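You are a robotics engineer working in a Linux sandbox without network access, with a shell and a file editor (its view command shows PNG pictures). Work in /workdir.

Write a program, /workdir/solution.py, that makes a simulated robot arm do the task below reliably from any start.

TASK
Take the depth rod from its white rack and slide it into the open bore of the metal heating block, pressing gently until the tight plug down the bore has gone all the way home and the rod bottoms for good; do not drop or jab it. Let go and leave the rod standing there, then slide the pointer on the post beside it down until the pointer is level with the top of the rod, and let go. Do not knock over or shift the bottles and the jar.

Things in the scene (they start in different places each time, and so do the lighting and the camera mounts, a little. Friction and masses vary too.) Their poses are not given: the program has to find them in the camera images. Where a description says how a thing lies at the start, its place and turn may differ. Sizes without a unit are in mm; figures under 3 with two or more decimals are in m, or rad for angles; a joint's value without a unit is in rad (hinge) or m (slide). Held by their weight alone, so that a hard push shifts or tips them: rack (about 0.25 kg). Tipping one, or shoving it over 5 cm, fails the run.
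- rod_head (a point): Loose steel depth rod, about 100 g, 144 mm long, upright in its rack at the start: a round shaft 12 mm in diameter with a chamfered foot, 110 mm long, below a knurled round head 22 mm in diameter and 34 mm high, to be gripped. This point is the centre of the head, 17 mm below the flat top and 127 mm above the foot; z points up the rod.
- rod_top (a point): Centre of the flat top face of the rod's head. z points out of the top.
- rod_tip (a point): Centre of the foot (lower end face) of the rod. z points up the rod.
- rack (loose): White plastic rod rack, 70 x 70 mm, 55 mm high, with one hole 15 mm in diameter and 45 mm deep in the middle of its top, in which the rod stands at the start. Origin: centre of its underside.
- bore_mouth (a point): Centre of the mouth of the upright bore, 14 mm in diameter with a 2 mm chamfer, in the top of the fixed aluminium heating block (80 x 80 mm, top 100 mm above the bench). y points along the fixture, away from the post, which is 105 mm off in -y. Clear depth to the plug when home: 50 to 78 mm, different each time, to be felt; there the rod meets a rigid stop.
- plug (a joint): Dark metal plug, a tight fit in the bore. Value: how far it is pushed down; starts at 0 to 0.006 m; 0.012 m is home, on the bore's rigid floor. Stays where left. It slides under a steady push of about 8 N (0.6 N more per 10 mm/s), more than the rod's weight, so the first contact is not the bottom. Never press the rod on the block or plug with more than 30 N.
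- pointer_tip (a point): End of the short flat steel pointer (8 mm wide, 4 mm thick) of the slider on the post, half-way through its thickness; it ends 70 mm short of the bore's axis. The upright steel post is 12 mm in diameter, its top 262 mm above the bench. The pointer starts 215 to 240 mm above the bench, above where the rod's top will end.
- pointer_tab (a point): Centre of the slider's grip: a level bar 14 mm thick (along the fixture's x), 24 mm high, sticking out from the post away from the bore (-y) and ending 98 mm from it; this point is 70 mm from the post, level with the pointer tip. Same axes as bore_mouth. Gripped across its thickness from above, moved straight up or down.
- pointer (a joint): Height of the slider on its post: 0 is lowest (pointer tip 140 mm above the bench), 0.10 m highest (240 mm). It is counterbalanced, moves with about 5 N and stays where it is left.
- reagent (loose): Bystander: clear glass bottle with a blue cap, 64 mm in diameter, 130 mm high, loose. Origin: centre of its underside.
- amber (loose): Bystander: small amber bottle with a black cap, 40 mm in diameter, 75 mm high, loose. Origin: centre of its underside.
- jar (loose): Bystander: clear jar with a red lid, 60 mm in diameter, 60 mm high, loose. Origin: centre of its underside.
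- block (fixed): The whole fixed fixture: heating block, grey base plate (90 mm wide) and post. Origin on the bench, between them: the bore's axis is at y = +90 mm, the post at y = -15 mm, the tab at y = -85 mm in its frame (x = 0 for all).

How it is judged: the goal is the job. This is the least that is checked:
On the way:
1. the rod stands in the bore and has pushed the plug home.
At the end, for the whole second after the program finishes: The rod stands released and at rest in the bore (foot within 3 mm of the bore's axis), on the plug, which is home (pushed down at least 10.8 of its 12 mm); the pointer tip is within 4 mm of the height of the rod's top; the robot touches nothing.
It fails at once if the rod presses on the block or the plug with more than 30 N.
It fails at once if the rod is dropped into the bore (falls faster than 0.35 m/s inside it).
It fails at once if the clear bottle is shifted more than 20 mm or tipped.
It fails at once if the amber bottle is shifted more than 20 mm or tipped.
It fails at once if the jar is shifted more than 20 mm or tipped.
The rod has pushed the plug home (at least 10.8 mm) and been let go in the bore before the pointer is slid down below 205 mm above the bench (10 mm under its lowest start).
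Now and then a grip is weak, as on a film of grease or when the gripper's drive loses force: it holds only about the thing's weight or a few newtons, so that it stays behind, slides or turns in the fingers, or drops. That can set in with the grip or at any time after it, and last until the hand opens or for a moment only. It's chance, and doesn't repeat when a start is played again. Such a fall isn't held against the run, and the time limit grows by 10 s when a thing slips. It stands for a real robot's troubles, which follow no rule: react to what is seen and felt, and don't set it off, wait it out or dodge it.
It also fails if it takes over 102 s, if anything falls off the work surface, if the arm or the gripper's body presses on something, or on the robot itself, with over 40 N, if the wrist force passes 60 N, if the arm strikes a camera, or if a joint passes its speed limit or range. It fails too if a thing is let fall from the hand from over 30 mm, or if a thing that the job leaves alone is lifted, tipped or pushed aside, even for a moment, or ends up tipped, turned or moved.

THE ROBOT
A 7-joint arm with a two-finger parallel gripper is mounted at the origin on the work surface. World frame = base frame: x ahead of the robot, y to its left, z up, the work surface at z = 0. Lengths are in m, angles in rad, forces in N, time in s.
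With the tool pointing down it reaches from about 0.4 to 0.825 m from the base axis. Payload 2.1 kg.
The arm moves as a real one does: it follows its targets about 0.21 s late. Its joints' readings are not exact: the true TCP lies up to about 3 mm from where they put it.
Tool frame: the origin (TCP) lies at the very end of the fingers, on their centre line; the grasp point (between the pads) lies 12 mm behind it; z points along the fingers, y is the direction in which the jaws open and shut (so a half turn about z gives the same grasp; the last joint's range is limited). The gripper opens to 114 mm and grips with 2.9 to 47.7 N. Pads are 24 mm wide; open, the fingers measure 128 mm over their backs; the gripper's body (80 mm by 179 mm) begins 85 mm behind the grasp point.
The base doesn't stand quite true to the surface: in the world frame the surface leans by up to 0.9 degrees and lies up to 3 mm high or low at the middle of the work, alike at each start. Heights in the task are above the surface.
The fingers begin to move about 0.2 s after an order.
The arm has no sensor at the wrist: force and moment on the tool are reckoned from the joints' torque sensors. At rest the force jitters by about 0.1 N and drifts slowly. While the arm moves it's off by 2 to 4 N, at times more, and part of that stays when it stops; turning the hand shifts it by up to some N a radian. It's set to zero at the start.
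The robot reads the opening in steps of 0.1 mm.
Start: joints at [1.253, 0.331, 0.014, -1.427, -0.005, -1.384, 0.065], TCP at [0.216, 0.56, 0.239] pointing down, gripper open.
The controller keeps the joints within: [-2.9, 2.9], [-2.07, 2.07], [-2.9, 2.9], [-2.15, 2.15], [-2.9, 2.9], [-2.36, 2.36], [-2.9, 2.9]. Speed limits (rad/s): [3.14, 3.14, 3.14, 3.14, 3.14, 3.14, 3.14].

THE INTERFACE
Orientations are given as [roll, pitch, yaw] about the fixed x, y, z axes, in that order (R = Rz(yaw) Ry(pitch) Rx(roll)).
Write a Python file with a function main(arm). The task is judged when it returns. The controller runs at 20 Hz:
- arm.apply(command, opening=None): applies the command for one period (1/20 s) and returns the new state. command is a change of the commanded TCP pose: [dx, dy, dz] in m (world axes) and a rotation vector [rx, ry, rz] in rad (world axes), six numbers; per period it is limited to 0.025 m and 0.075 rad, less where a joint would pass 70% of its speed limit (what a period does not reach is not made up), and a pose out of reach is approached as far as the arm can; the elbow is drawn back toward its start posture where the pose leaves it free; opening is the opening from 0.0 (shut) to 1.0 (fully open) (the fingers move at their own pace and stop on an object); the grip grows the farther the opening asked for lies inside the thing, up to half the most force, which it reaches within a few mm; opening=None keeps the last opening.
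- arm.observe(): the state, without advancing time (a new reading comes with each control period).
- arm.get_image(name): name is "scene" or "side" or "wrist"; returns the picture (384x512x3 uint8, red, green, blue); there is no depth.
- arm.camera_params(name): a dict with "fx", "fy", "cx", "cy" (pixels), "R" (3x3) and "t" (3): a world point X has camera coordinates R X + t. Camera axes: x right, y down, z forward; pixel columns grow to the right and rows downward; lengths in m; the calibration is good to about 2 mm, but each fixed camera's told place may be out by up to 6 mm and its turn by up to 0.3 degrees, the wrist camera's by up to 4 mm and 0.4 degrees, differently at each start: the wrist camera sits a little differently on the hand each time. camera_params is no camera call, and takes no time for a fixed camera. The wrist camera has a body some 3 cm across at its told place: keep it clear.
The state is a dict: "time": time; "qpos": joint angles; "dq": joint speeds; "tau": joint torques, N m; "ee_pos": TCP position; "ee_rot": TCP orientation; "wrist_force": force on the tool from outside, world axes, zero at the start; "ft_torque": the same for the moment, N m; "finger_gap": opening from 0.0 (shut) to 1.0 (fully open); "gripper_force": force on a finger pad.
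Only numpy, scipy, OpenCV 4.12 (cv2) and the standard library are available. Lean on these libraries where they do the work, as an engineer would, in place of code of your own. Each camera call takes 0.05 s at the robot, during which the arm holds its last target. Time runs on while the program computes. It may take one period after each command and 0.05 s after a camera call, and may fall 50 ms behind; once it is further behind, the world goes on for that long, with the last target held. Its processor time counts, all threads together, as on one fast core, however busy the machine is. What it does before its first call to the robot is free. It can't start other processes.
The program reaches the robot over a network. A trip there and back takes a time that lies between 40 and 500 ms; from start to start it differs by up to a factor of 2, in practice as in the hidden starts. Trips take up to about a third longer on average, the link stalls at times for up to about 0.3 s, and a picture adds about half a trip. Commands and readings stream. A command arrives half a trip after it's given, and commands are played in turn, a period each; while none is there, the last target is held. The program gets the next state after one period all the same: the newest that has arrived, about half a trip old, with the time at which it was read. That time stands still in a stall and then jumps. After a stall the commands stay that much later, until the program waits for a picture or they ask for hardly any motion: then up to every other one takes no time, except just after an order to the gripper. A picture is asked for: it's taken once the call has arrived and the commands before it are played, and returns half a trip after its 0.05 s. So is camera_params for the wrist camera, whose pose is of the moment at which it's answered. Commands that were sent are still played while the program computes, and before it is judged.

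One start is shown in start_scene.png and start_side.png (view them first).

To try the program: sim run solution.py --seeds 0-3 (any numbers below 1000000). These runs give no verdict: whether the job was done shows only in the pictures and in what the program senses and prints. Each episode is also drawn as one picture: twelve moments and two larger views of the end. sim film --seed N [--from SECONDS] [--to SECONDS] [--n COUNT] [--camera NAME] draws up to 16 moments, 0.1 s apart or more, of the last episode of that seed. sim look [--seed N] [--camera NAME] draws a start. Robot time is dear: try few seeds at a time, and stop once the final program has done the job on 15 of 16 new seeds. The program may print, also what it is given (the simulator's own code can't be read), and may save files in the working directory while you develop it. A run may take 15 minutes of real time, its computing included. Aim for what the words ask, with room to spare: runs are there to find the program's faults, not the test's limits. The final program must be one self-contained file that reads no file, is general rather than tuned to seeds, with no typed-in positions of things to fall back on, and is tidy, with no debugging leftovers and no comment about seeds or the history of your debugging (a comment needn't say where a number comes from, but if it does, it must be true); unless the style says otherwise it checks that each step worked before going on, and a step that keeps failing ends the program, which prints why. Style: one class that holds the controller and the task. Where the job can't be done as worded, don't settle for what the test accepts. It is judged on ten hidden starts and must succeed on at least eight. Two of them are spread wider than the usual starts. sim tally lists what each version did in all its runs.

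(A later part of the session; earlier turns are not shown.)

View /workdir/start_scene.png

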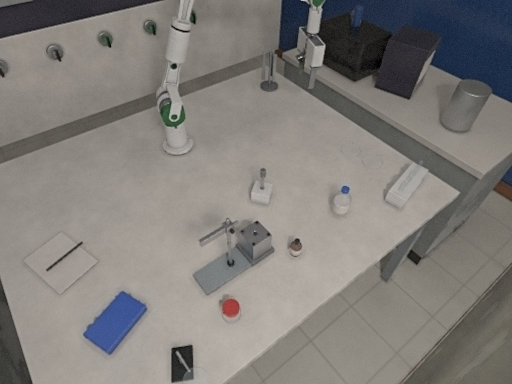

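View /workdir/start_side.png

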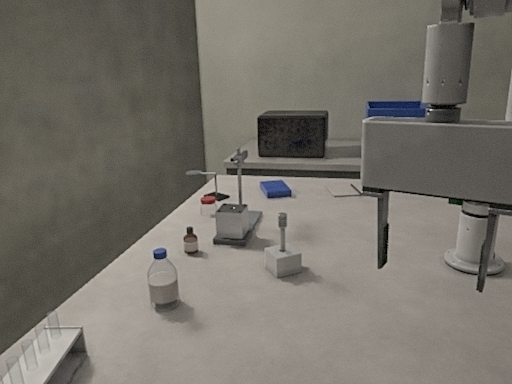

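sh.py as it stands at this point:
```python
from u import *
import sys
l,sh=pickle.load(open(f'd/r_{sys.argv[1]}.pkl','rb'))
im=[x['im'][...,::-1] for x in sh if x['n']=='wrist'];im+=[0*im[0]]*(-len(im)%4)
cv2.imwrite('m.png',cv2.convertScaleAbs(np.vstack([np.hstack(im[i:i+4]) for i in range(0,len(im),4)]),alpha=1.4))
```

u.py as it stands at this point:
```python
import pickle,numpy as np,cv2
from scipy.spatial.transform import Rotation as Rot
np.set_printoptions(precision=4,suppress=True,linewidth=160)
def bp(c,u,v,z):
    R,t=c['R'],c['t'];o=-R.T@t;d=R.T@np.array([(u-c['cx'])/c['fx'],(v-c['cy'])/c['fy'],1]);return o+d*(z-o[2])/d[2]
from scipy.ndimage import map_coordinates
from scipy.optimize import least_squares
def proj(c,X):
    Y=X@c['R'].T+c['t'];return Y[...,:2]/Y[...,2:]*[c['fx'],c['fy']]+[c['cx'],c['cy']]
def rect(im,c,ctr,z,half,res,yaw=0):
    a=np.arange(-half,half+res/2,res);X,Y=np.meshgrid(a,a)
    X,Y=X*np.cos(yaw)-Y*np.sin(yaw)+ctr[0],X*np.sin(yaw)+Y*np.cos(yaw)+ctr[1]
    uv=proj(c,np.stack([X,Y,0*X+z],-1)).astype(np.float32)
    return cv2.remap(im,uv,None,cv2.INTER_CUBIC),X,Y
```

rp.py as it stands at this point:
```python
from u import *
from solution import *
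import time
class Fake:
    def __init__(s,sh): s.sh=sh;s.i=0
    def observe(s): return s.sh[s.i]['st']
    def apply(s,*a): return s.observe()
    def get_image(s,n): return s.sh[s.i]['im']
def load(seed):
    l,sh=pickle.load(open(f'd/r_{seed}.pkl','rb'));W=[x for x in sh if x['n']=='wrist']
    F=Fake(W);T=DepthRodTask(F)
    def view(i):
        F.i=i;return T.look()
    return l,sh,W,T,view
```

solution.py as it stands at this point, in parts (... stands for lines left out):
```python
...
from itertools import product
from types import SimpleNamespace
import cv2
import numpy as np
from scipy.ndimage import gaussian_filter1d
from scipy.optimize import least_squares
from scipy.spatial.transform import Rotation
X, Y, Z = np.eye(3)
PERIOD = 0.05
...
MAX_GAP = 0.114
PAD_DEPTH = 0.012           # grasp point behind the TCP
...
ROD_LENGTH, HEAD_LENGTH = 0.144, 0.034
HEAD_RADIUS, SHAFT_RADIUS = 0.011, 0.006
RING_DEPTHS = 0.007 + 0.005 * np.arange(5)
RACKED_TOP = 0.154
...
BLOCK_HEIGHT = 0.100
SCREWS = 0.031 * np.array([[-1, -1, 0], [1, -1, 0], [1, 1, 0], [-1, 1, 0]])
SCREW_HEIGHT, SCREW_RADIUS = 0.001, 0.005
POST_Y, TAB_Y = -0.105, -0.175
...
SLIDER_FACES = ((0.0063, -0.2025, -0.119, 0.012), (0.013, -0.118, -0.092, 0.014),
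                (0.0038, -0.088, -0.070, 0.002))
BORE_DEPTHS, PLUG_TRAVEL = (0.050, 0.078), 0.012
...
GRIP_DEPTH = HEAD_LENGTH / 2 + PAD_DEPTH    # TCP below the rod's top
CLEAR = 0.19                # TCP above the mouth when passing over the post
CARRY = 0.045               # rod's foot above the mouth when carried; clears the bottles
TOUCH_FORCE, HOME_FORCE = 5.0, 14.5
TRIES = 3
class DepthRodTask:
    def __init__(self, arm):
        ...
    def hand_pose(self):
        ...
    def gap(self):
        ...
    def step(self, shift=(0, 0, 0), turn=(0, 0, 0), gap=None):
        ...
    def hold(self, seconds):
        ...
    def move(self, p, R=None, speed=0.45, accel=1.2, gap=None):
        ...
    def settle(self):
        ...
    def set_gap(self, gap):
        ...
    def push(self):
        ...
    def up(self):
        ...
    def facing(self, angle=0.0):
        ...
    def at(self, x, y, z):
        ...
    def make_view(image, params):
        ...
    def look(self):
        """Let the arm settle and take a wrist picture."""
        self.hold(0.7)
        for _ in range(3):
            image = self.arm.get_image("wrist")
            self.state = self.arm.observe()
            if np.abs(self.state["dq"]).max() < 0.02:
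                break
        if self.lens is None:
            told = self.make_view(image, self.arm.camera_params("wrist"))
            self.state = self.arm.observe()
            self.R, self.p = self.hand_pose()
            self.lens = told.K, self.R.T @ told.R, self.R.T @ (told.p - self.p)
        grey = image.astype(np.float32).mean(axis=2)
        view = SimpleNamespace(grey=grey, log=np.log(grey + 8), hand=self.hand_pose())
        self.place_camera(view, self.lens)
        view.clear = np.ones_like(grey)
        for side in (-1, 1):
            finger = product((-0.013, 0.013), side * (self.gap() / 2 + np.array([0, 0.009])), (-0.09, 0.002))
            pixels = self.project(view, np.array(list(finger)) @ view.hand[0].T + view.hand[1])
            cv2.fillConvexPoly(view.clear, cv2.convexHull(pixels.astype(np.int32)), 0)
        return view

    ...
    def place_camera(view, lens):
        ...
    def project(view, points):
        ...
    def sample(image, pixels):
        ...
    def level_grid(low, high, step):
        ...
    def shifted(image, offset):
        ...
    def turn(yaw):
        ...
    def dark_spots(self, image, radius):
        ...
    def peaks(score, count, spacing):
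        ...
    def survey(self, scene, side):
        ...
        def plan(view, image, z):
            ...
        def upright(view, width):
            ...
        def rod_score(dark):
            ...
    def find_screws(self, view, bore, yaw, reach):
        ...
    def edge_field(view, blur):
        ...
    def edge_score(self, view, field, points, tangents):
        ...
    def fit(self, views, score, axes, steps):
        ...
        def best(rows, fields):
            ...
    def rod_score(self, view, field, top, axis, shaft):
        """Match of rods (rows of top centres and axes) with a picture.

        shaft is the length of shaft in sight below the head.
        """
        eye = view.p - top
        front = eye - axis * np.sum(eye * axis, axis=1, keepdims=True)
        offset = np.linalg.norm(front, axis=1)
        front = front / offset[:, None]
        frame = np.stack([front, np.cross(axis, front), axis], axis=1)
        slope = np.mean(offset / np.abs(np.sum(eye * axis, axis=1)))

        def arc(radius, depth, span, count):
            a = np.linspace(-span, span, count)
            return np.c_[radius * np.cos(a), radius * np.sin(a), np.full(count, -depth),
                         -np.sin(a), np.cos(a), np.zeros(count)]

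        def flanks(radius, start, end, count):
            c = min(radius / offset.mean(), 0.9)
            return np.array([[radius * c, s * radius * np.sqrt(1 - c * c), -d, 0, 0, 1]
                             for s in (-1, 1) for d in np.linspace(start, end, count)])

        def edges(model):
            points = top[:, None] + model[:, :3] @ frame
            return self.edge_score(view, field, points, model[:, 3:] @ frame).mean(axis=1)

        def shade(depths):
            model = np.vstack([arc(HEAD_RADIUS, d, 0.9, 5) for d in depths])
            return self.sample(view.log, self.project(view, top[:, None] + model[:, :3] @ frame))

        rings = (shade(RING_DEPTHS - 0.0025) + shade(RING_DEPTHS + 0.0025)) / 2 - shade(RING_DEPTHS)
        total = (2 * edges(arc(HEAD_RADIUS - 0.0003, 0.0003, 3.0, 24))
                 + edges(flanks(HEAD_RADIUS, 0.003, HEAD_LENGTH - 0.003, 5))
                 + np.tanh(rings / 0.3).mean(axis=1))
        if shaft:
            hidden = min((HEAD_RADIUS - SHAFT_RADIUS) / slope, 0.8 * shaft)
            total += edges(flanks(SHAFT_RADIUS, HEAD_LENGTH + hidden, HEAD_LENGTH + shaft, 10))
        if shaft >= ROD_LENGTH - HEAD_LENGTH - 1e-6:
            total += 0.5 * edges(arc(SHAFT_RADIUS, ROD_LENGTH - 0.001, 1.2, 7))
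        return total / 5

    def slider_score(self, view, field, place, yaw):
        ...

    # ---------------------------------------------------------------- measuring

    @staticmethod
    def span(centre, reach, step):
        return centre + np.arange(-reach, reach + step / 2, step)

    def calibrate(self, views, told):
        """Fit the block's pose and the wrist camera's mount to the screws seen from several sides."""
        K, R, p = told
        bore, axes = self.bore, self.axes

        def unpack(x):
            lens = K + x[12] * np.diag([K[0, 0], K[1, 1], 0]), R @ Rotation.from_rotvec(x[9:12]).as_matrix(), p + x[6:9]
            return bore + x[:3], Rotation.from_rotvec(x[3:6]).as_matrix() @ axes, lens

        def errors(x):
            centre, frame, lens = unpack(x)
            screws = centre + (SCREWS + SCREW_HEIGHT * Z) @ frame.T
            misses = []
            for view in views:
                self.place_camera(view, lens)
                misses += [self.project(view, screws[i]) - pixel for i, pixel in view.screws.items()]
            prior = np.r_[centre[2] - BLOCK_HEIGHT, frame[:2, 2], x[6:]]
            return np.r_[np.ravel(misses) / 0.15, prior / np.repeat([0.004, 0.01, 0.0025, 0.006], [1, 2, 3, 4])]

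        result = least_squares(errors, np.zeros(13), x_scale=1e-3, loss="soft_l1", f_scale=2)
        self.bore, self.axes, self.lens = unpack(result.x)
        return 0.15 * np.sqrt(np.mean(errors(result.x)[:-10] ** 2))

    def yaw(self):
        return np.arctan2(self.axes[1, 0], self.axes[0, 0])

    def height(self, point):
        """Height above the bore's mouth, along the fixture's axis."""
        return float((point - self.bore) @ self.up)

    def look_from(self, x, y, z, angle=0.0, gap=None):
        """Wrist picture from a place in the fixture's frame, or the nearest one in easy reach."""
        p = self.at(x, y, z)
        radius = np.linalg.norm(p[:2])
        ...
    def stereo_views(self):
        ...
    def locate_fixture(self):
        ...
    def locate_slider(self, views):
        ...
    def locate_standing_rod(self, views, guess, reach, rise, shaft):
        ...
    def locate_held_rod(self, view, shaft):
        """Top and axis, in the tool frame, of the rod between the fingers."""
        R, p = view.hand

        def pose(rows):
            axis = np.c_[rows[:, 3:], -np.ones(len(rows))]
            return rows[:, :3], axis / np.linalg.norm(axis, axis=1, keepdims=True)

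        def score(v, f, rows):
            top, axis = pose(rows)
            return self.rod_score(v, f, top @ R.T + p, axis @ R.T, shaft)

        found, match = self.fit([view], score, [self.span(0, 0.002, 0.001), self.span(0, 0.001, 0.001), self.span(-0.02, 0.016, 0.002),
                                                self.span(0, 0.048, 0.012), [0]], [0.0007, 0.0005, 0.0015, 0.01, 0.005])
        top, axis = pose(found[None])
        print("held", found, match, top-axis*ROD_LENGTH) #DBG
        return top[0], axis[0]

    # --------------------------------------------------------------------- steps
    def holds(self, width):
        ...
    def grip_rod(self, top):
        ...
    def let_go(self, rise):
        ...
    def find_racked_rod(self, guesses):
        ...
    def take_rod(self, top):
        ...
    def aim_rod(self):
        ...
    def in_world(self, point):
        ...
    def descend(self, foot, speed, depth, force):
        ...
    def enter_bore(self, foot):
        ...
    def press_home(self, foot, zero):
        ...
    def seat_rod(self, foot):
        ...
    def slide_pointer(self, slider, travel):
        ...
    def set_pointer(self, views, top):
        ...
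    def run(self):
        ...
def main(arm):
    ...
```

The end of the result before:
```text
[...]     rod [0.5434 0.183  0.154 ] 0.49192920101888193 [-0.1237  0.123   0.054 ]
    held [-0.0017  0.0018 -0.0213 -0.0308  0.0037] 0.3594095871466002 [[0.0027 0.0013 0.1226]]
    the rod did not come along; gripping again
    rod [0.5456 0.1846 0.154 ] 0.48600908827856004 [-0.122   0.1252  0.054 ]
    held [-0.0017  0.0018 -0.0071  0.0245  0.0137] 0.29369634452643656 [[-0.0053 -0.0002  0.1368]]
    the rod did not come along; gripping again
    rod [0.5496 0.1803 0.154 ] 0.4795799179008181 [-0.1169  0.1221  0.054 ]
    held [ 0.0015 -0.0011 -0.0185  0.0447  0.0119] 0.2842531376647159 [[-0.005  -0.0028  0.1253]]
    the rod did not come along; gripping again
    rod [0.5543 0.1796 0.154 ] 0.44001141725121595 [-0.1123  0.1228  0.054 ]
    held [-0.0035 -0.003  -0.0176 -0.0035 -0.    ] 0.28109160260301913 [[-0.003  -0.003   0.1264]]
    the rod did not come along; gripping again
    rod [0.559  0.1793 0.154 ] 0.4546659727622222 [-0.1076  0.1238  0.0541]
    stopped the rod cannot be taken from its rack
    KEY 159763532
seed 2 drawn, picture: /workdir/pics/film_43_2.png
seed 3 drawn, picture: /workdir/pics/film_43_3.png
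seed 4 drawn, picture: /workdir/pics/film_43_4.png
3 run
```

```bash
cd /workdir; python3 sh.py 4; python3 -c "
from u import *
l,sh=pickle.load(open('d/r_4.pkl','rb'))
for p,o,s in l[::3]:
  if 17<s['time']<30: print(round(s['time'],2),(p*1e3).round(1),(s['ee_pos']*1e3).round(1),s['wrist_force'].round(1),round(s['finger_gap']*114,1),round(s['gripper_force'],1))"
```

View /workdir/m.png

View /workdir/pics/film_43_2.png

```text
17.15 [543.3 182.9 140.8] [543.7 183.2 165.6] [0.4 0.  1.2] 50.0 0.0
17.29 [543.3 182.8 129.3] [543.7 183.1 161.2] [0.7 0.1 1.3] 50.0 0.0
17.44 [543.2 182.8 125.1] [543.5 183.  151.3] [2.2 0.7 1.3] 50.0 0.0
17.59 [543.2 182.8 125. ] [543.3 182.9 139. ] [1.9 1.2 1.3] 50.0 0.0
17.73 [543.2 182.8 125. ] [543.1 182.8 130.3] [2.2 0.9 0.6] 50.0 0.0
17.88 [543.2 182.8 125. ] [543.2 182.8 126.6] [1.8 1.  1.1] 50.0 0.0
18.05 [543.2 182.8 125. ] [543.3 182.8 125.4] [1.8 0.8 1.3] 50.0 0.0
18.19 [543.2 182.8 125. ] [543.3 182.8 125.2] [2.  0.6 1.2] 50.0 0.0
18.34 [543.2 182.8 125. ] [543.1 182.7 124.9] [2.4 0.3 1.1] 49.4 0.0
18.5 [543.2 182.8 125. ] [542.9 182.7 124.7] [2.2 0.4 1. ] 32.1 0.0
18.65 [543.2 182.8 125. ] [542.7 182.6 124.7] [2.2 0.2 1.4] 21.6 23.8
18.8 [543.2 182.8 125.2] [542.7 182.5 124.6] [2.3 0.3 1.7] 21.7 13.3
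18.94 [543.3 182.8 131.4] [542.5 182.4 124.4] [2.2 0.1 1.6] 21.9 6.5
19.1 [543.3 182.9 141.8] [542.5 182.4 124.3] [2.4 0.  0.8] 21.9 6.5
19.24 [543.3 182.9 145. ] [542.5 182.6 125.5] [ 1.9  0.4 -0.6] 21.9 6.5
19.39 [543.3 182.9 145. ] [542.4 182.7 131.2] [ 1.5  0.3 -1.4] 21.6 23.8
19.54 [543.3 182.9 145. ] [543.3 182.9 139.8] [ 1.8  1.2 -1. ] 21.6 23.8
19.69 [543.3 182.9 145. ] [543.3 182.9 143.4] [ 1.7  1.5 -1.5] 21.6 23.8
19.84 [543.3 182.9 145. ] [543.3 182.9 144.5] [ 1.3  1.5 -1.5] 21.6 23.8
20.44 [543.3 182.9 144.9] [543.4 182.9 145.1] [ 1.3  1.9 -1.5] 21.6 23.8
20.61 [543.3 182.9 140.5] [543.4 182.9 145.2] [ 1.3  1.8 -1.5] 21.6 23.8
20.75 [543.3 182.9 134.6] [543.4 182.9 145.2] [ 1.3  1.8 -1.6] 21.6 23.8
20.9 [543.3 182.9 133.7] [543.8 183.1 145.2] [ 1.1  1.8 -1.4] 21.6 23.8
21.05 [543.3 182.9 133.7] [543.9 183.1 142.5] [ 0.   1.5 -0.5] 21.6 23.8
21.2 [543.3 182.9 133.7] [543.6 183.  137.2] [0.2 1.2 0.7] 21.6 23.8
21.34 [543.3 182.9 133.7] [543.5 182.9 135.1] [0.1 0.8 1.7] 24.5 0.0
21.5 [543.3 182.9 133.7] [543.9 183.  134.4] [0.3 1.1 1.6] 44.0 0.0
21.66 [543.3 182.9 133.7] [543.6 183.  134. ] [0.3 1.5 1.9] 65.3 0.0
21.79 [543.3 182.9 133.7] [543.5 182.9 133.8] [0.4 1.4 2.2] 78.6 0.0
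21.95 [543.3 182.9 133.7] [543.4 182.9 133.7] [0.3 1.4 2.2] 79.9 0.0
22.09 [543.3 182.9 141.5] [543.4 182.9 133.7] [0.6 1.4 2.1] 80.1 0.0
22.25 [543.4 183.1 169. ] [543.3 182.9 133.6] [0.6 1.7 2.3] 80.1 0.0
22.38 [543.6 183.3 191.3] [543.2 182.8 133.6] [0.7 1.6 2.2] 80.1 0.0
22.55 [543.6 183.3 194. ] [540.9 181.9 144.5] [ 1.   0.8 -1.1] 80.1 0.0
22.7 [543.6 183.3 194. ] [544.  183.2 169.1] [ 2.6  0.5 -0.7] 80.1 0.0
22.86 [543.6 183.3 194. ] [544.  183.1 186.4] [ 1.5 -0.  -1.2] 80.1 0.0
22.99 [543.6 183.3 194. ] [543.6 183.2 191.3] [ 2.2  0.4 -1.1] 80.1 0.0
23.15 [543.6 183.3 194. ] [543.4 183.5 193. ] [ 1.8  0.1 -0.2] 80.1 0.0
23.69 [543.8 183.4 191.1] [543.5 183.6 194. ] [ 1.5 -0.2 -0.1] 80.1 0.0
23.84 [545.1 184.3 173.7] [543.5 183.6 194. ] [ 1.5 -0.1 -0.1] 80.1 0.0
23.99 [545.7 184.7 166. ] [543.7 183.6 194. ] [ 1.3  0.  -0.1] 80.1 0.0
24.14 [545.7 184.7 166. ] [545.9 184.6 188.9] [ 0.9 -0.5  1.6] 67.5 0.0
24.29 [545.7 184.7 166. ] [546.2 184.7 174.9] [1.8 0.9 1. ] 51.6 0.0
24.44 [545.7 184.7 164. ] [546.2 184.1 168.7] [0.9 1.1 0.8] 50.1 0.0
24.59 [545.6 184.6 154.7] [546.2 184.1 166.9] [1.2 1.  0.7] 50.0 0.0
24.75 [545.6 184.5 140.8] [546.  184.5 165.7] [1.5 1.1 0.9] 50.0 0.0
24.89 [545.5 184.5 129.3] [546.  184.7 161.4] [1.3 0.9 0.6] 50.0 0.0
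25.04 [545.5 184.4 125.1] [545.8 184.7 151.3] [1.  0.9 1.4] 50.0 0.0
25.19 [545.5 184.4 125. ] [545.6 184.6 139. ] [1.8 1.1 0.5] 50.0 0.0
25.35 [545.5 184.4 125. ] [545.4 184.5 129.6] [ 0.8 -0.4  0.5] 50.0 0.0
25.48 [545.5 184.4 125. ] [545.5 184.4 126.5] [ 1.  -0.2  0.7] 50.0 0.0
25.64 [545.5 184.4 125. ] [545.6 184.4 125.5] [1.2 0.1 0.7] 50.0 0.0
25.8 [545.5 184.4 125. ] [545.6 184.4 125.2] [1.3 0.2 0.9] 50.0 0.0
25.94 [545.5 184.4 125. ] [545.6 184.4 125.1] [1.5 0.3 1.1] 49.8 0.0
26.09 [545.5 184.4 125. ] [545.6 184.4 125. ] [1.5 0.4 1. ] 34.2 0.0
26.24 [545.5 184.4 125. ] [545.2 184.4 125. ] [1.8 0.3 0.5] 21.6 23.8
26.39 [545.5 184.4 125.2] [545.2 184.4 125. ] [1.6 0.3 0.2] 21.6 23.8
26.54 [545.5 184.5 131.4] [545.2 184.4 125. ] [1.5 0.3 0.1] 21.6 23.8
26.68 [545.6 184.5 141.8] [545.2 184.3 125. ] [1.5 0.5 0.6] 21.6 23.8
26.83 [545.6 184.6 145. ] [545.2 184.3 125. ] [1.5 0.6 0.5] 21.6 23.8
26.98 [545.6 184.6 145. ] [543.6 183.6 128.3] [ 1.3  0.3 -1.7] 21.6 23.8
27.13 [545.6 184.6 145. ] [545.  184.2 138.5] [ 1.6  1.3 -1.3] 21.6 23.8
27.29 [545.6 184.6 145. ] [545.4 184.4 143.1] [ 1.9  1.  -0.2] 21.6 23.8
27.44 [545.6 184.6 145. ] [545.4 184.5 144.3] [1.9 1.2 0.1] 21.6 23.8
28.05 [545.6 184.6 145. ] [545.4 184.4 145. ] [ 1.9  0.9 -0.1] 21.6 23.8
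28.2 [545.6 184.6 145. ] [545.4 184.4 145. ] [ 1.8  0.8 -0.1] 21.6 23.8
28.35 [545.6 184.6 145. ] [545.4 184.4 145. ] [ 1.9  0.9 -0.1] 21.6 23.8
28.5 [545.6 184.6 145. ] [545.4 184.4 145. ] [ 2.   0.8 -0.1] 21.6 23.8
28.65 [545.6 184.6 145. ] [545.5 184.6 145.1] [1.6 0.7 1. ] 23.1 0.0
28.8 [545.6 184.6 145. ] [546.3 185.  145.5] [1.7 0.7 0.7] 40.7 0.0
28.96 [545.6 184.6 145. ] [546.3 185.  145.5] [1.5 0.7 0.9] 62.0 0.0
29.1 [545.6 184.6 145. ] [546.3 185.  145.5] [1.6 0.9 0.9] 78.1 0.0
29.26 [545.6 184.6 145. ] [546.2 185.  145.5] [1.5 0.9 0.6] 79.9 0.0
29.41 [545.6 184.6 153. ] [546.2 184.7 145.5] [1.5 0.8 0.6] 80.1 0.0
29.53 [545.7 184.8 178.5] [546.1 184.6 145.5] [1.4 0.9 0.6] 80.1 0.0
29.7 [545.8 184.9 193.6] [544.8 184.1 146.3] [ 1.3  0.6 -0.8] 80.1 0.0
29.86 [545.8 184.9 194. ] [545.2 184.3 161. ] [ 1.5  0.2 -0.9] 80.1 0.0
```

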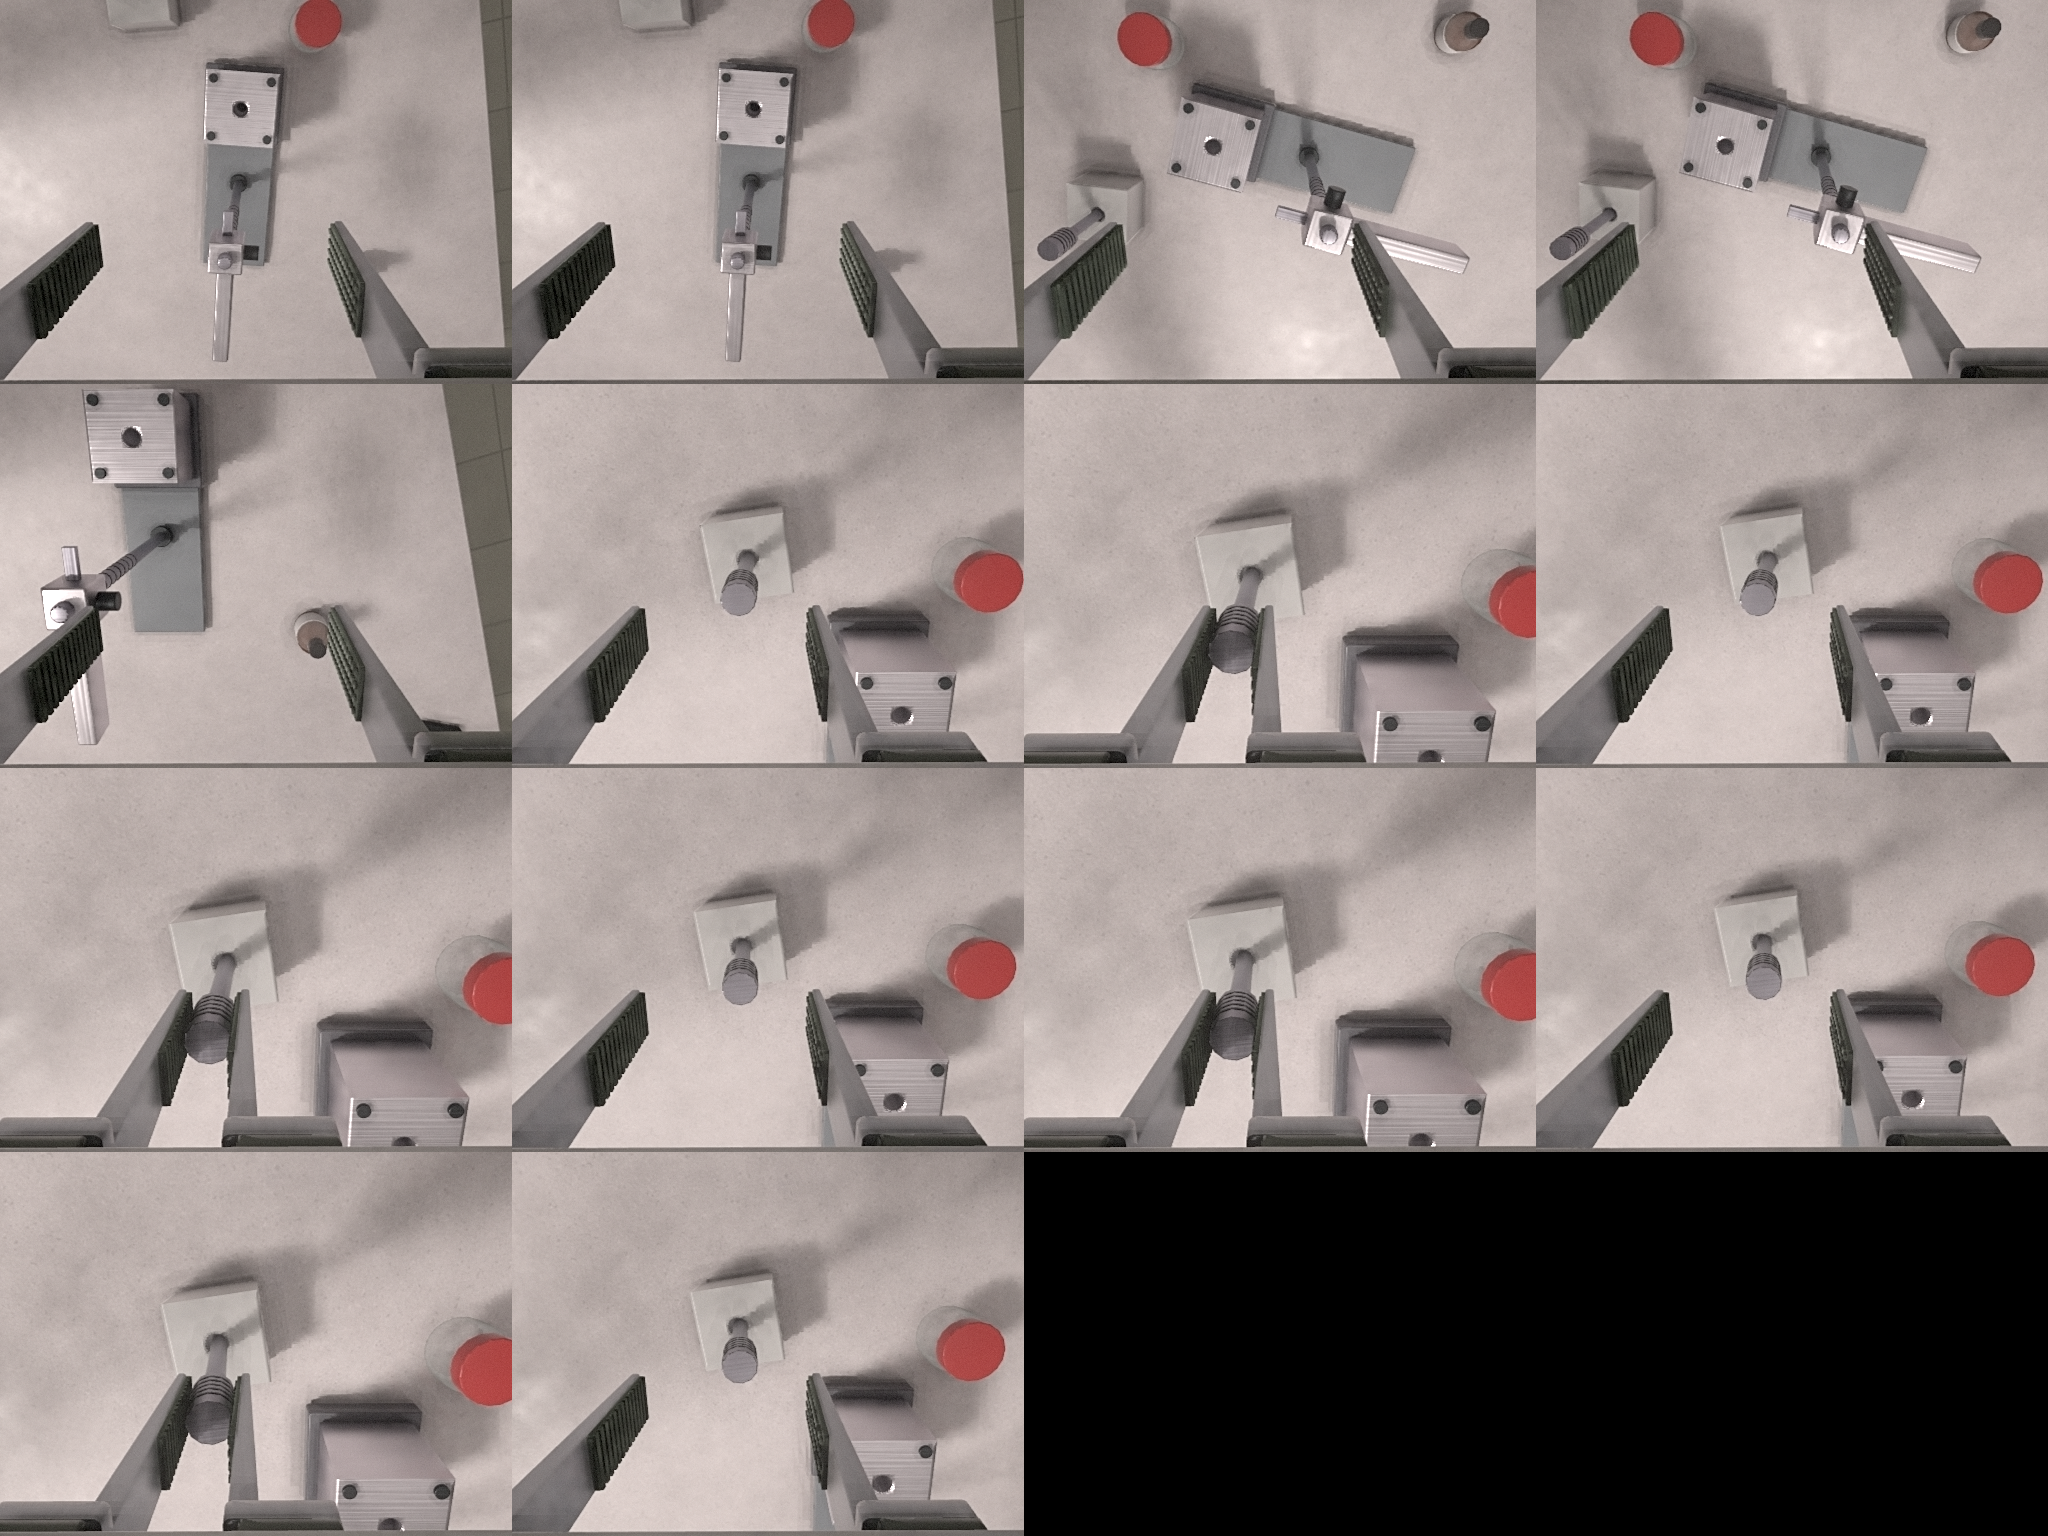

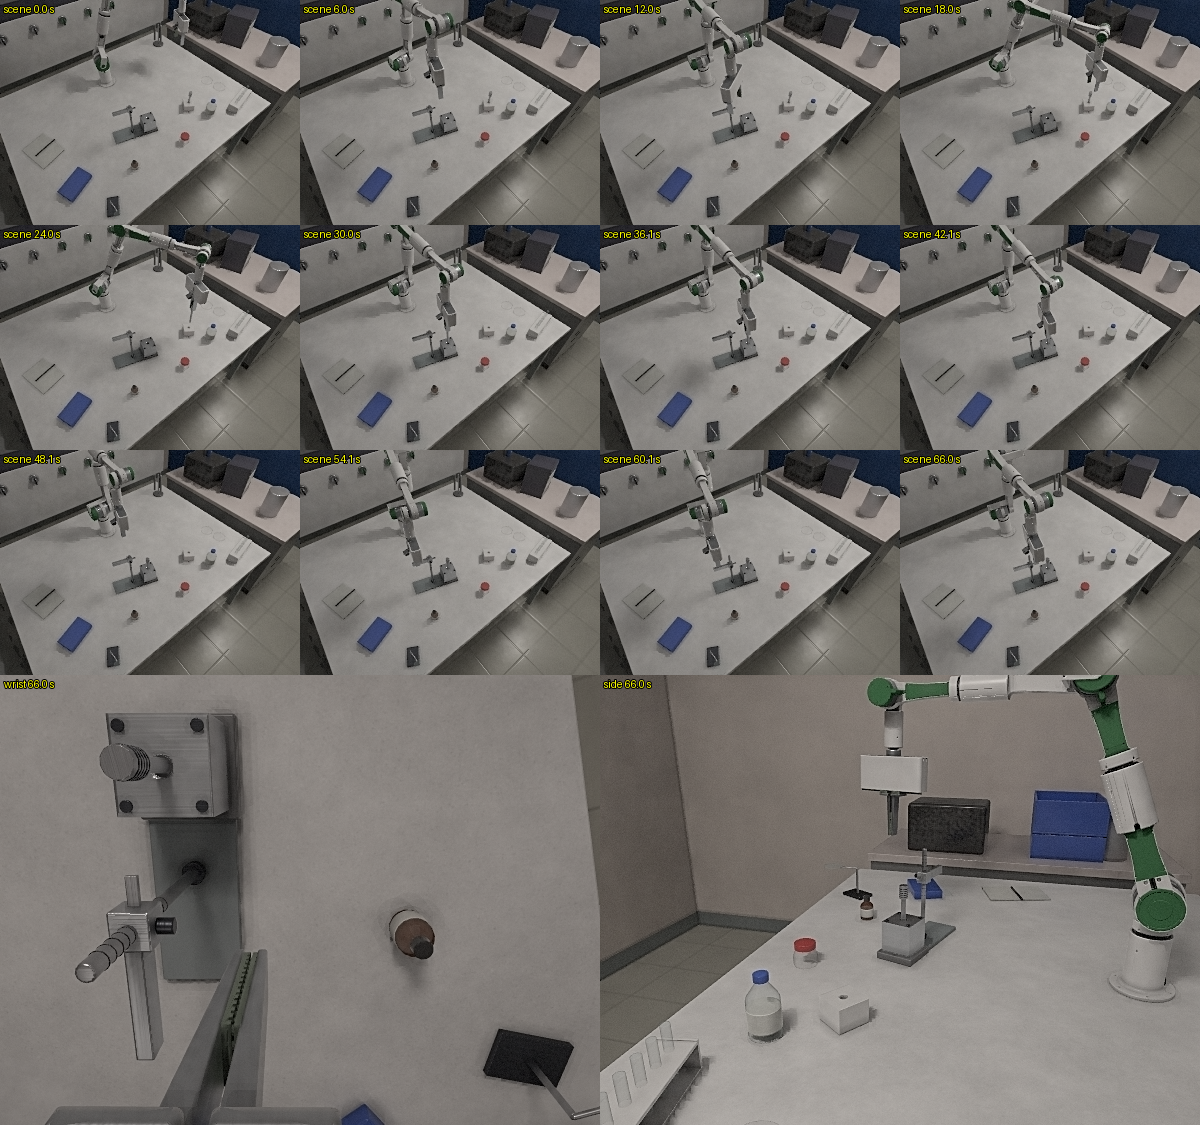

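```bash
cd /workdir; python3 - <<'E'
s=open('solution.py').read()
s=s.replace('''[self.span(0, 0.002, 0.001), self.span(0, 0.001, 0.001), self.span(-0.02, 0.016, 0.002),
                                                self.span(0, 0.048, 0.012), [0]], [0.0007, 0.0005, 0.0015, 0.01, 0.005])''','''[[0], self.span(0, 0.002, 0.001), self.span(-0.02, 0.016, 0.001),
                                                self.span(0, 0.07, 0.01), self.span(0, 0.02, 0.01)],
                                [0, 0.0005, 0.001, 0.008, 0.005])''')
open('solution.py','w').write(s)
E
cat > t7.py <<'E'
from rp import *
import sys
out=[]
for seed in map(int,sys.argv[1:]):
  l,sh,W,T,view=load(seed)
  for i,w in enumerate(W):
    if abs(w['st']['finger_gap']*114-21.5)>2 or w['st']['gripper_force']<1: continue
    T.bore,T.axes,T.lens=w['bore'],w['axes'],w['lens'];v=view(i)
    full=T.height(v.hand[1])>.1
    print(seed,i,full,end=' ');top,axis=T.locate_held_rod(v,.11 if full else .06)
    R,p=v.hand;a=np.linspace(0,6.28,20);e1=np.cross(Y,axis);e2=np.cross(axis,e1)
    C=lambda r,d:top-axis*d+r*(np.outer(np.cos(a),e1)+np.outer(np.sin(a),e2))
    P=T.project(v,np.r_[C(.011,0),C(.006,.144),C(.011,.034)]@R.T+p)
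    I=cv2.convertScaleAbs(w['im'][...,::-1],alpha=1.5);I[...,0]=np.where(v.clear>0,I[...,0],160)
    I=cv2.resize(I[160:310,170:255],None,fx=4,fy=4,interpolation=cv2.INTER_CUBIC)
    for q in (P-[170,160]+.5)*4-.5: cv2.circle(I,tuple(int(round(x)) for x in q),1,(0,0,255),-1)
    out.append(I)
out+=[0*out[0]]*(-len(out)%6)
cv2.imwrite('m.png',np.vstack([np.hstack(out[i:i+6]) for i in range(0,len(out),6)]))
E
python3 t7.py 2 3 4
```

View /workdir/m.png

```text
2 6 False held [ 0.      0.0011 -0.0272  0.007   0.01  ] 0.39085377270866184 [[-0.001  -0.0004  0.1167]]
2 7 True held [ 0.      0.0011 -0.0272  0.007   0.0087] 0.41781032032900606 [[-0.001  -0.0002  0.1167]]
2 8 True held [ 0.      0.0011 -0.0274  0.007   0.0056] 0.4683559847385375 [[-0.001   0.0003  0.1166]]
3 5 False held [ 0.      0.0024 -0.025   0.031   0.0206] 0.43005721576218636 [[-0.0045 -0.0006  0.1189]]
3 7 False held [ 0.      0.0023 -0.0269  0.013   0.0256] 0.4176101826287594 [[-0.0019 -0.0014  0.1171]]
3 8 True held [ 0.      0.0023 -0.0271  0.01    0.02  ] 0.41665404535107564 [[-0.0014 -0.0006  0.1168]]
3 9 True held [ 0.      0.0024 -0.027   0.013   0.0219] 0.42396824430672747 [[-0.0019 -0.0008  0.117 ]]
3 10 True held [ 0.      0.0023 -0.0269  0.015   0.0238] 0.442386043127863 [[-0.0022 -0.0011  0.1171]]
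4 6 False held [ 0.      0.0022 -0.0247 -0.01   -0.0062] 0.3523798417868801 [[0.0014 0.0031 0.1192]]
4 8 False held [ 0.      0.0029 -0.0306  0.026   0.025 ] 0.33814397635048893 [[-0.0037 -0.0007  0.1133]]
4 10 False held [ 0.      0.0031 -0.0274 -0.016   0.05  ] 0.38176826523020163 [[ 0.0023 -0.0041  0.1164]]
4 12 False held [ 0.      0.0025 -0.0271 -0.004   0.0081] 0.29385822903168735 [[0.0006 0.0013 0.1169]]
```

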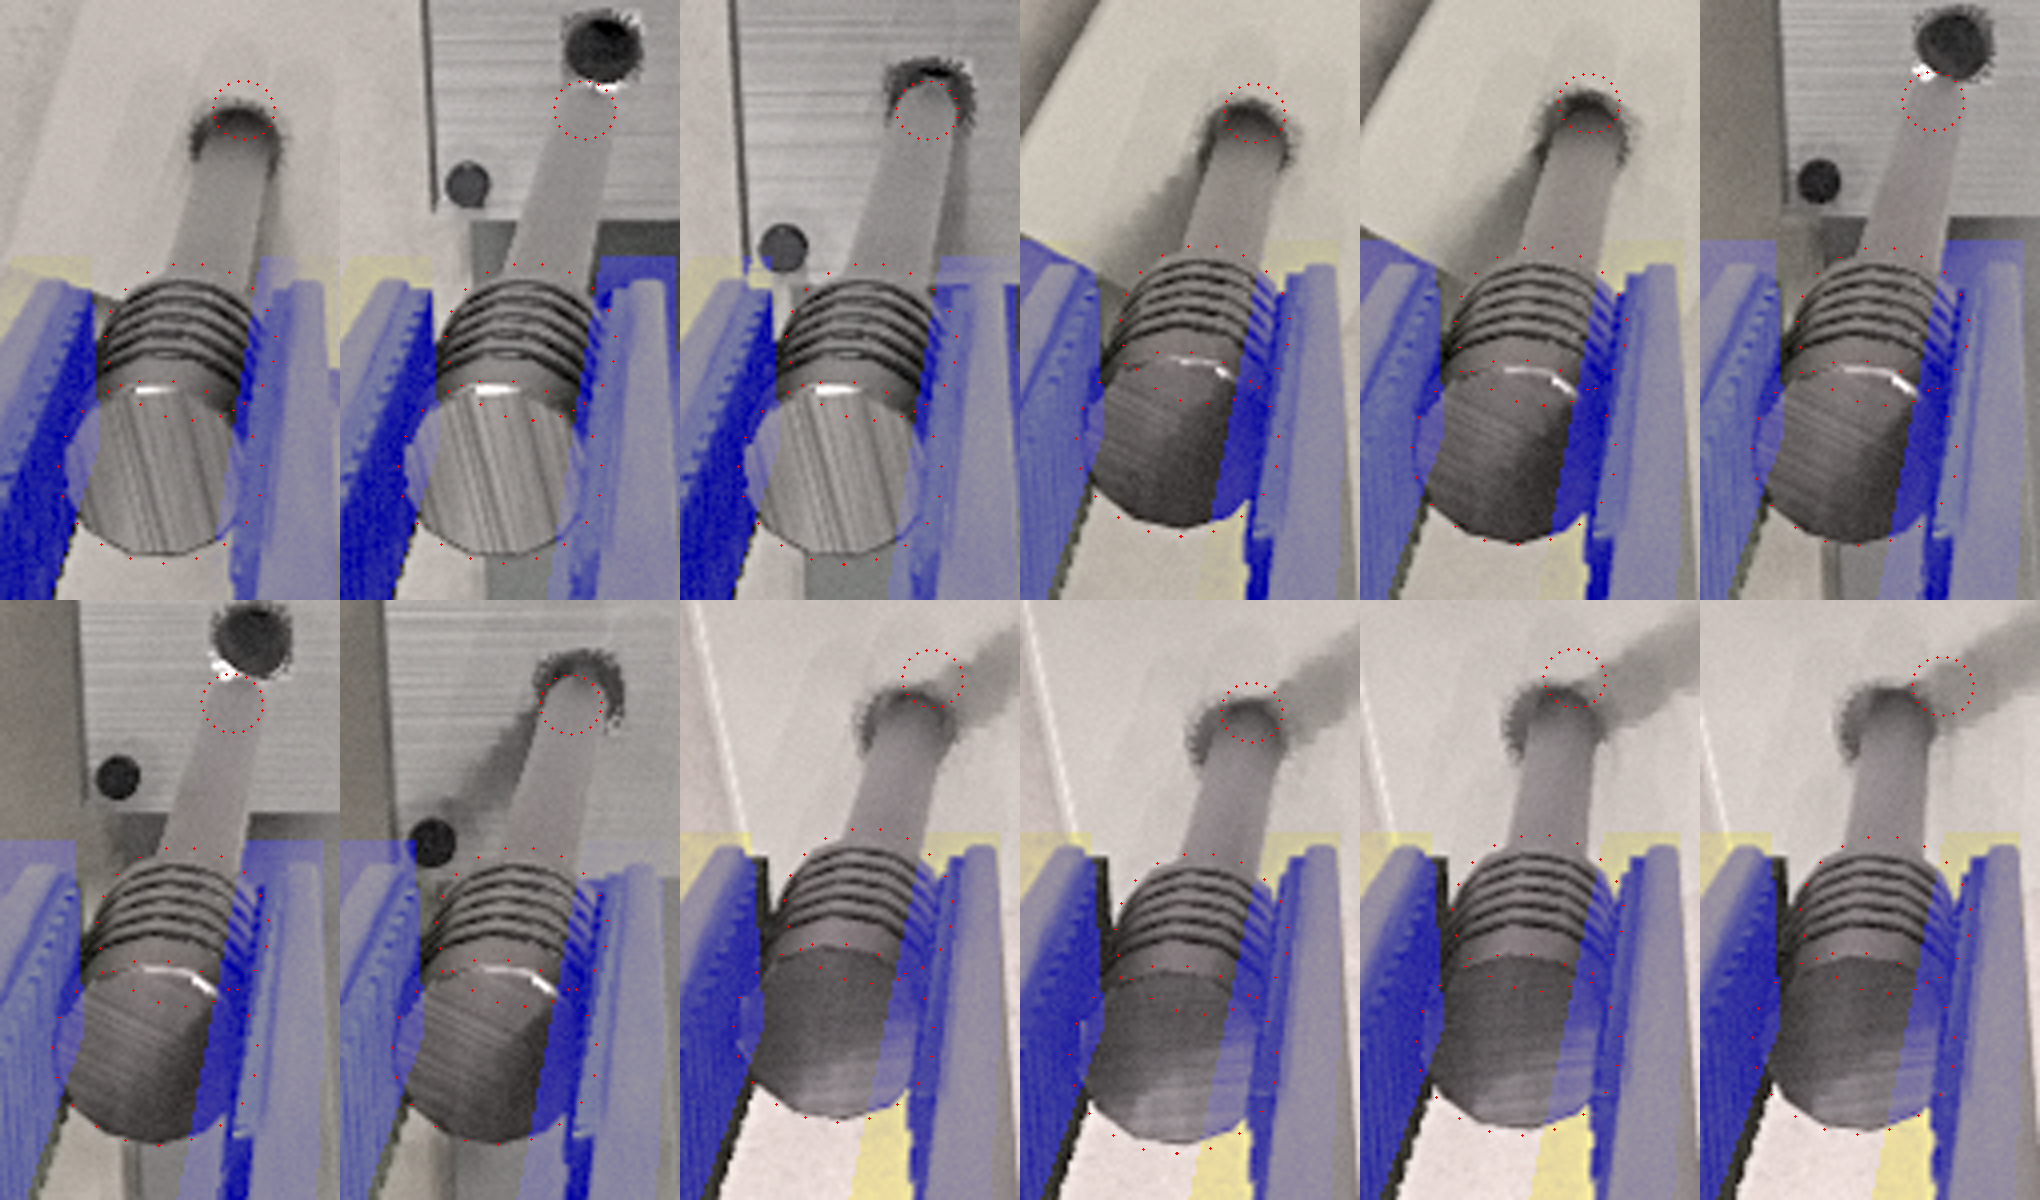

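```bash
cd /workdir; python3 - <<'E'
s=open('solution.py').read()
a=s.index("    def calibrate(");b=s.index("    def yaw(")
s=s[:a]+'''    def calibrate(self, views, told):
        """Fit the block's pose and the wrist camera's mount to the screws seen from several sides.

        Each view's place is allowed a small error of its own. Returns the misfit in pixels.
        """
        K, R, p = told
        bore, axes = self.bore, self.axes
        spread = np.repeat([0.004, 0.01, 0.0025, 0.004, 0.0005], [1, 2, 3, 4, 3 * len(views)])

        def unpack(x):
            lens = (K @ np.diag([1 + x[12], 1 + x[12], 1]),
                    R @ Rotation.from_rotvec(x[9:12]).as_matrix(), p + x[6:9])
            return bore + x[:3], Rotation.from_rotvec(x[3:6]).as_matrix() @ axes, lens

        def errors(x):
            centre, frame, lens = unpack(x)
            screws = centre + (SCREWS + SCREW_HEIGHT * Z) @ frame.T
            misses = []
            for view, shift in zip(views, x[13:].reshape(-1, 3)):
                self.place_camera(view, lens)
                misses += [self.project(view, screws[i] + shift) - pixel for i, pixel in view.screws.items()]
            prior = np.r_[centre[2] - BLOCK_HEIGHT, frame[:2, 2], x[6:]]
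            return np.r_[np.ravel(misses) / 0.15, prior / spread]

        best = least_squares(errors, np.zeros(len(spread) + 3), x_scale=1e-3, loss="soft_l1", f_scale=2).x
        self.bore, self.axes, self.lens = unpack(best)
        return 0.15 * np.sqrt(np.mean(errors(best)[:-len(spread)] ** 2))

'''+s[b:]
s=s.replace("2 * edges(arc(HEAD_RADIUS - 0.0003, 0.0003, 3.0, 24))","2 * edges(arc(HEAD_RADIUS - 0.0006, 0.0003, 3.0, 24))")
s=s.replace("(0, 0.009])), (-0.09","(0, 0.009])), (-0.09").replace("np.array([0, 0.009])","np.array([0.001, 0.009])").replace("(-0.013, 0.013)","(-0.012, 0.012)").replace("(-0.09, 0.002)","(-0.09, 0)")
open('solution.py','w').write(s)
E
cat > t8.py <<'E'
from rp import *
import sys
def recal(seed):
  l,sh,W,T,view=load(seed)
  T.bore,T.axes=W[0]['bore'],W[0]['axes'];told=T.lens=[w['lens'] for w in W if w['lens'] is not None][0]
  idx=[i for i in range(len(W)-1) if np.linalg.norm(W[i]['st']['ee_pos']-W[i+1]['st']['ee_pos'])>.005]+[len(W)-1]
  V=[]
  for i in idx[:3]:
    v=view(i);v.screws=T.find_screws(v,T.bore,T.yaw(),.035);V.append(v);m=T.calibrate(V,told)
  print(seed,m,T.bore,T.up,T.lens[2]-told[2],Rot.from_matrix(told[1].T@T.lens[1]).as_rotvec())
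  return l,W,T,view,idx,V
if __name__=='__main__':
 for seed in map(int,sys.argv[1:]):
  l,W,T,view,idx,V=recal(seed)
  T.locate_slider(V)
  for i in idx[3:]:
    w=W[i]
    if abs(w['st']['finger_gap']*114-21.5)<2 and w['st']['gripper_force']>1:
      v=view(i);T.locate_held_rod(v,.11 if T.height(v.hand[1])>.1 else .06)
  if W[-1]['st']['finger_gap']<.1:
   for a in (idx[-4:-2],idx[-2:]):
    V=[view(i) for i in a];T.locate_standing_rod(V,T.at(0,0,.086),.006,.027,.03);T.locate_slider(V)
E
python3 t8.py 2 3 4
cat > pf.py <<'E'
from u import *
import sys
I=np.full((300*len(sys.argv[1:]),1600,3),255,np.uint8)
for k,seed in enumerate(sys.argv[1:]):
  l,sh=pickle.load(open(f'd/r_{seed}.pkl','rb'));y0=300*k+240
  for f in (0,5,10,15,20): cv2.line(I,(0,y0-f*10),(1600,y0-f*10),(200,200,200))
  for t in range(10,110,10): cv2.putText(I,str(t),((t-10)*18,y0+50),0,.5,(0,0,0))
  cv2.putText(I,'seed '+seed,(5,y0-210),0,.7,(0,0,0))
  for fn,c in ((lambda s:s['wrist_force'][0],(150,150,255)),(lambda s:s['wrist_force'][1],(150,220,150)),(lambda s:s['wrist_force'][2],(255,0,0)),(lambda s:s['gripper_force'],(0,0,0)),(lambda s:(s['ee_pos'][2]-.1)*100,(200,0,200))):
    cv2.polylines(I,[np.int32([((s['time']-10)*18,y0-10*fn(s)) for p,o,s in l])],False,c)
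cv2.imwrite('f.png',I)
E
python3 pf.py 2 3
```

View /workdir/f.png

```text
2 0.04306325722062535 [ 0.5638 -0.0157  0.1011] [-0.004   0.0082  1.    ] [ 0.0015 -0.0009  0.0004] [ 0.0009 -0.0026 -0.    ]
slider [ 0.535  -0.1137  0.2351 -0.2902] 0.5518455940362679 [ 0.0007 -0.1031  0.1333] -0.006000000000000005
held [ 0.      0.0002 -0.0265  0.002   0.0012] 0.4267506688185815 [[-0.0003  0.      0.1175]]
held [ 0.      0.0002 -0.0265  0.004   0.0012] 0.4504251351319186 [[-0.0006  0.      0.1175]]
held [ 0.      0.0002 -0.0264  0.006  -0.0006] 0.5113734400116203 [[-0.0009  0.0003  0.1176]]
rod [ 0.5647 -0.0135  0.1586] 0.3993156945226257 [0.0006 0.002  0.0575]
slider [ 0.5346 -0.1138  0.2343 -0.2872] 0.5838962158819836 [ 0.0003 -0.1033  0.1325] -0.0030000000000000027
rod [ 0.5594 -0.0122  0.1764] 0.38582608819857256 [-0.0047  0.0016  0.0753]
slider [ 0.534  -0.1142  0.1873 -0.2832] 0.5439210265274064 [-0.0004 -0.1035  0.0855] 0.0010000000000000009
3 0.05612111612870413 [0.4632 0.0161 0.1016] [0.0023 0.0058 1.    ] [-0.0006  0.      0.0006] [ 0.0013 -0.0006  0.0009]
slider [ 0.4701 -0.0867  0.2182  0.06  ] 0.5358352744576388 [ 0.0003 -0.1037  0.116 ] -0.001999999999999995
held [ 0.      0.0012 -0.0229  0.033   0.0181] 0.48550476397352665 [[-0.0047 -0.0014  0.121 ]]
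held [ 0.      0.001  -0.0247  0.018   0.0188] 0.474676529497067 [[-0.0026 -0.0017  0.1192]]
held [ 0.      0.0011 -0.025   0.013   0.015 ] 0.47577624044046757 [[-0.0019 -0.0011  0.119 ]]
held [ 0.      0.001  -0.025   0.014   0.0163] 0.5047040383492898 [[-0.002  -0.0013  0.119 ]]
rod [0.4597 0.0184 0.1669] 0.4657563313339208 [-0.0034  0.0022  0.0653]
slider [ 0.4704 -0.0867  0.2177  0.062 ] 0.5464101089746296 [ 0.0005 -0.1037  0.1155] -6.938893903907228e-18
rod [0.4639 0.0187 0.1796] 0.49475539915876926 [0.0007 0.0021 0.078 ]
slider [ 0.4699 -0.0877  0.178   0.064 ] 0.5360372932195816 [ 0.0001 -0.1044  0.0758] 0.001999999999999995
4 0.07343860230035218 [0.6266 0.0296 0.0992] [0.0033 0.0084 1.    ] [-0.0009  0.0004 -0.0004] [-0.0001 -0.0025  0.0007]
slider [ 0.5975 -0.0689  0.2392 -0.2889] 0.5396860785436526 [-0.0003 -0.104   0.139 ] -0.0040000000000000036
held [ 0.      0.0009 -0.0241 -0.016   0.0112] 0.3790100976605004 [[ 0.0023 -0.0007  0.1198]]
held [ 0.      0.0011 -0.0299  0.015   0.0056] 0.4059626471801202 [[-0.0022  0.0003  0.1141]]
held [ 0.      0.0014 -0.0262 -0.002   0.0444] 0.429088095519333 [[ 0.0003 -0.0049  0.1176]]
held [ 0.      0.0018 -0.0271 -0.027   0.0588] 0.42957962304602126 [[ 0.0039 -0.0067  0.1166]]
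```

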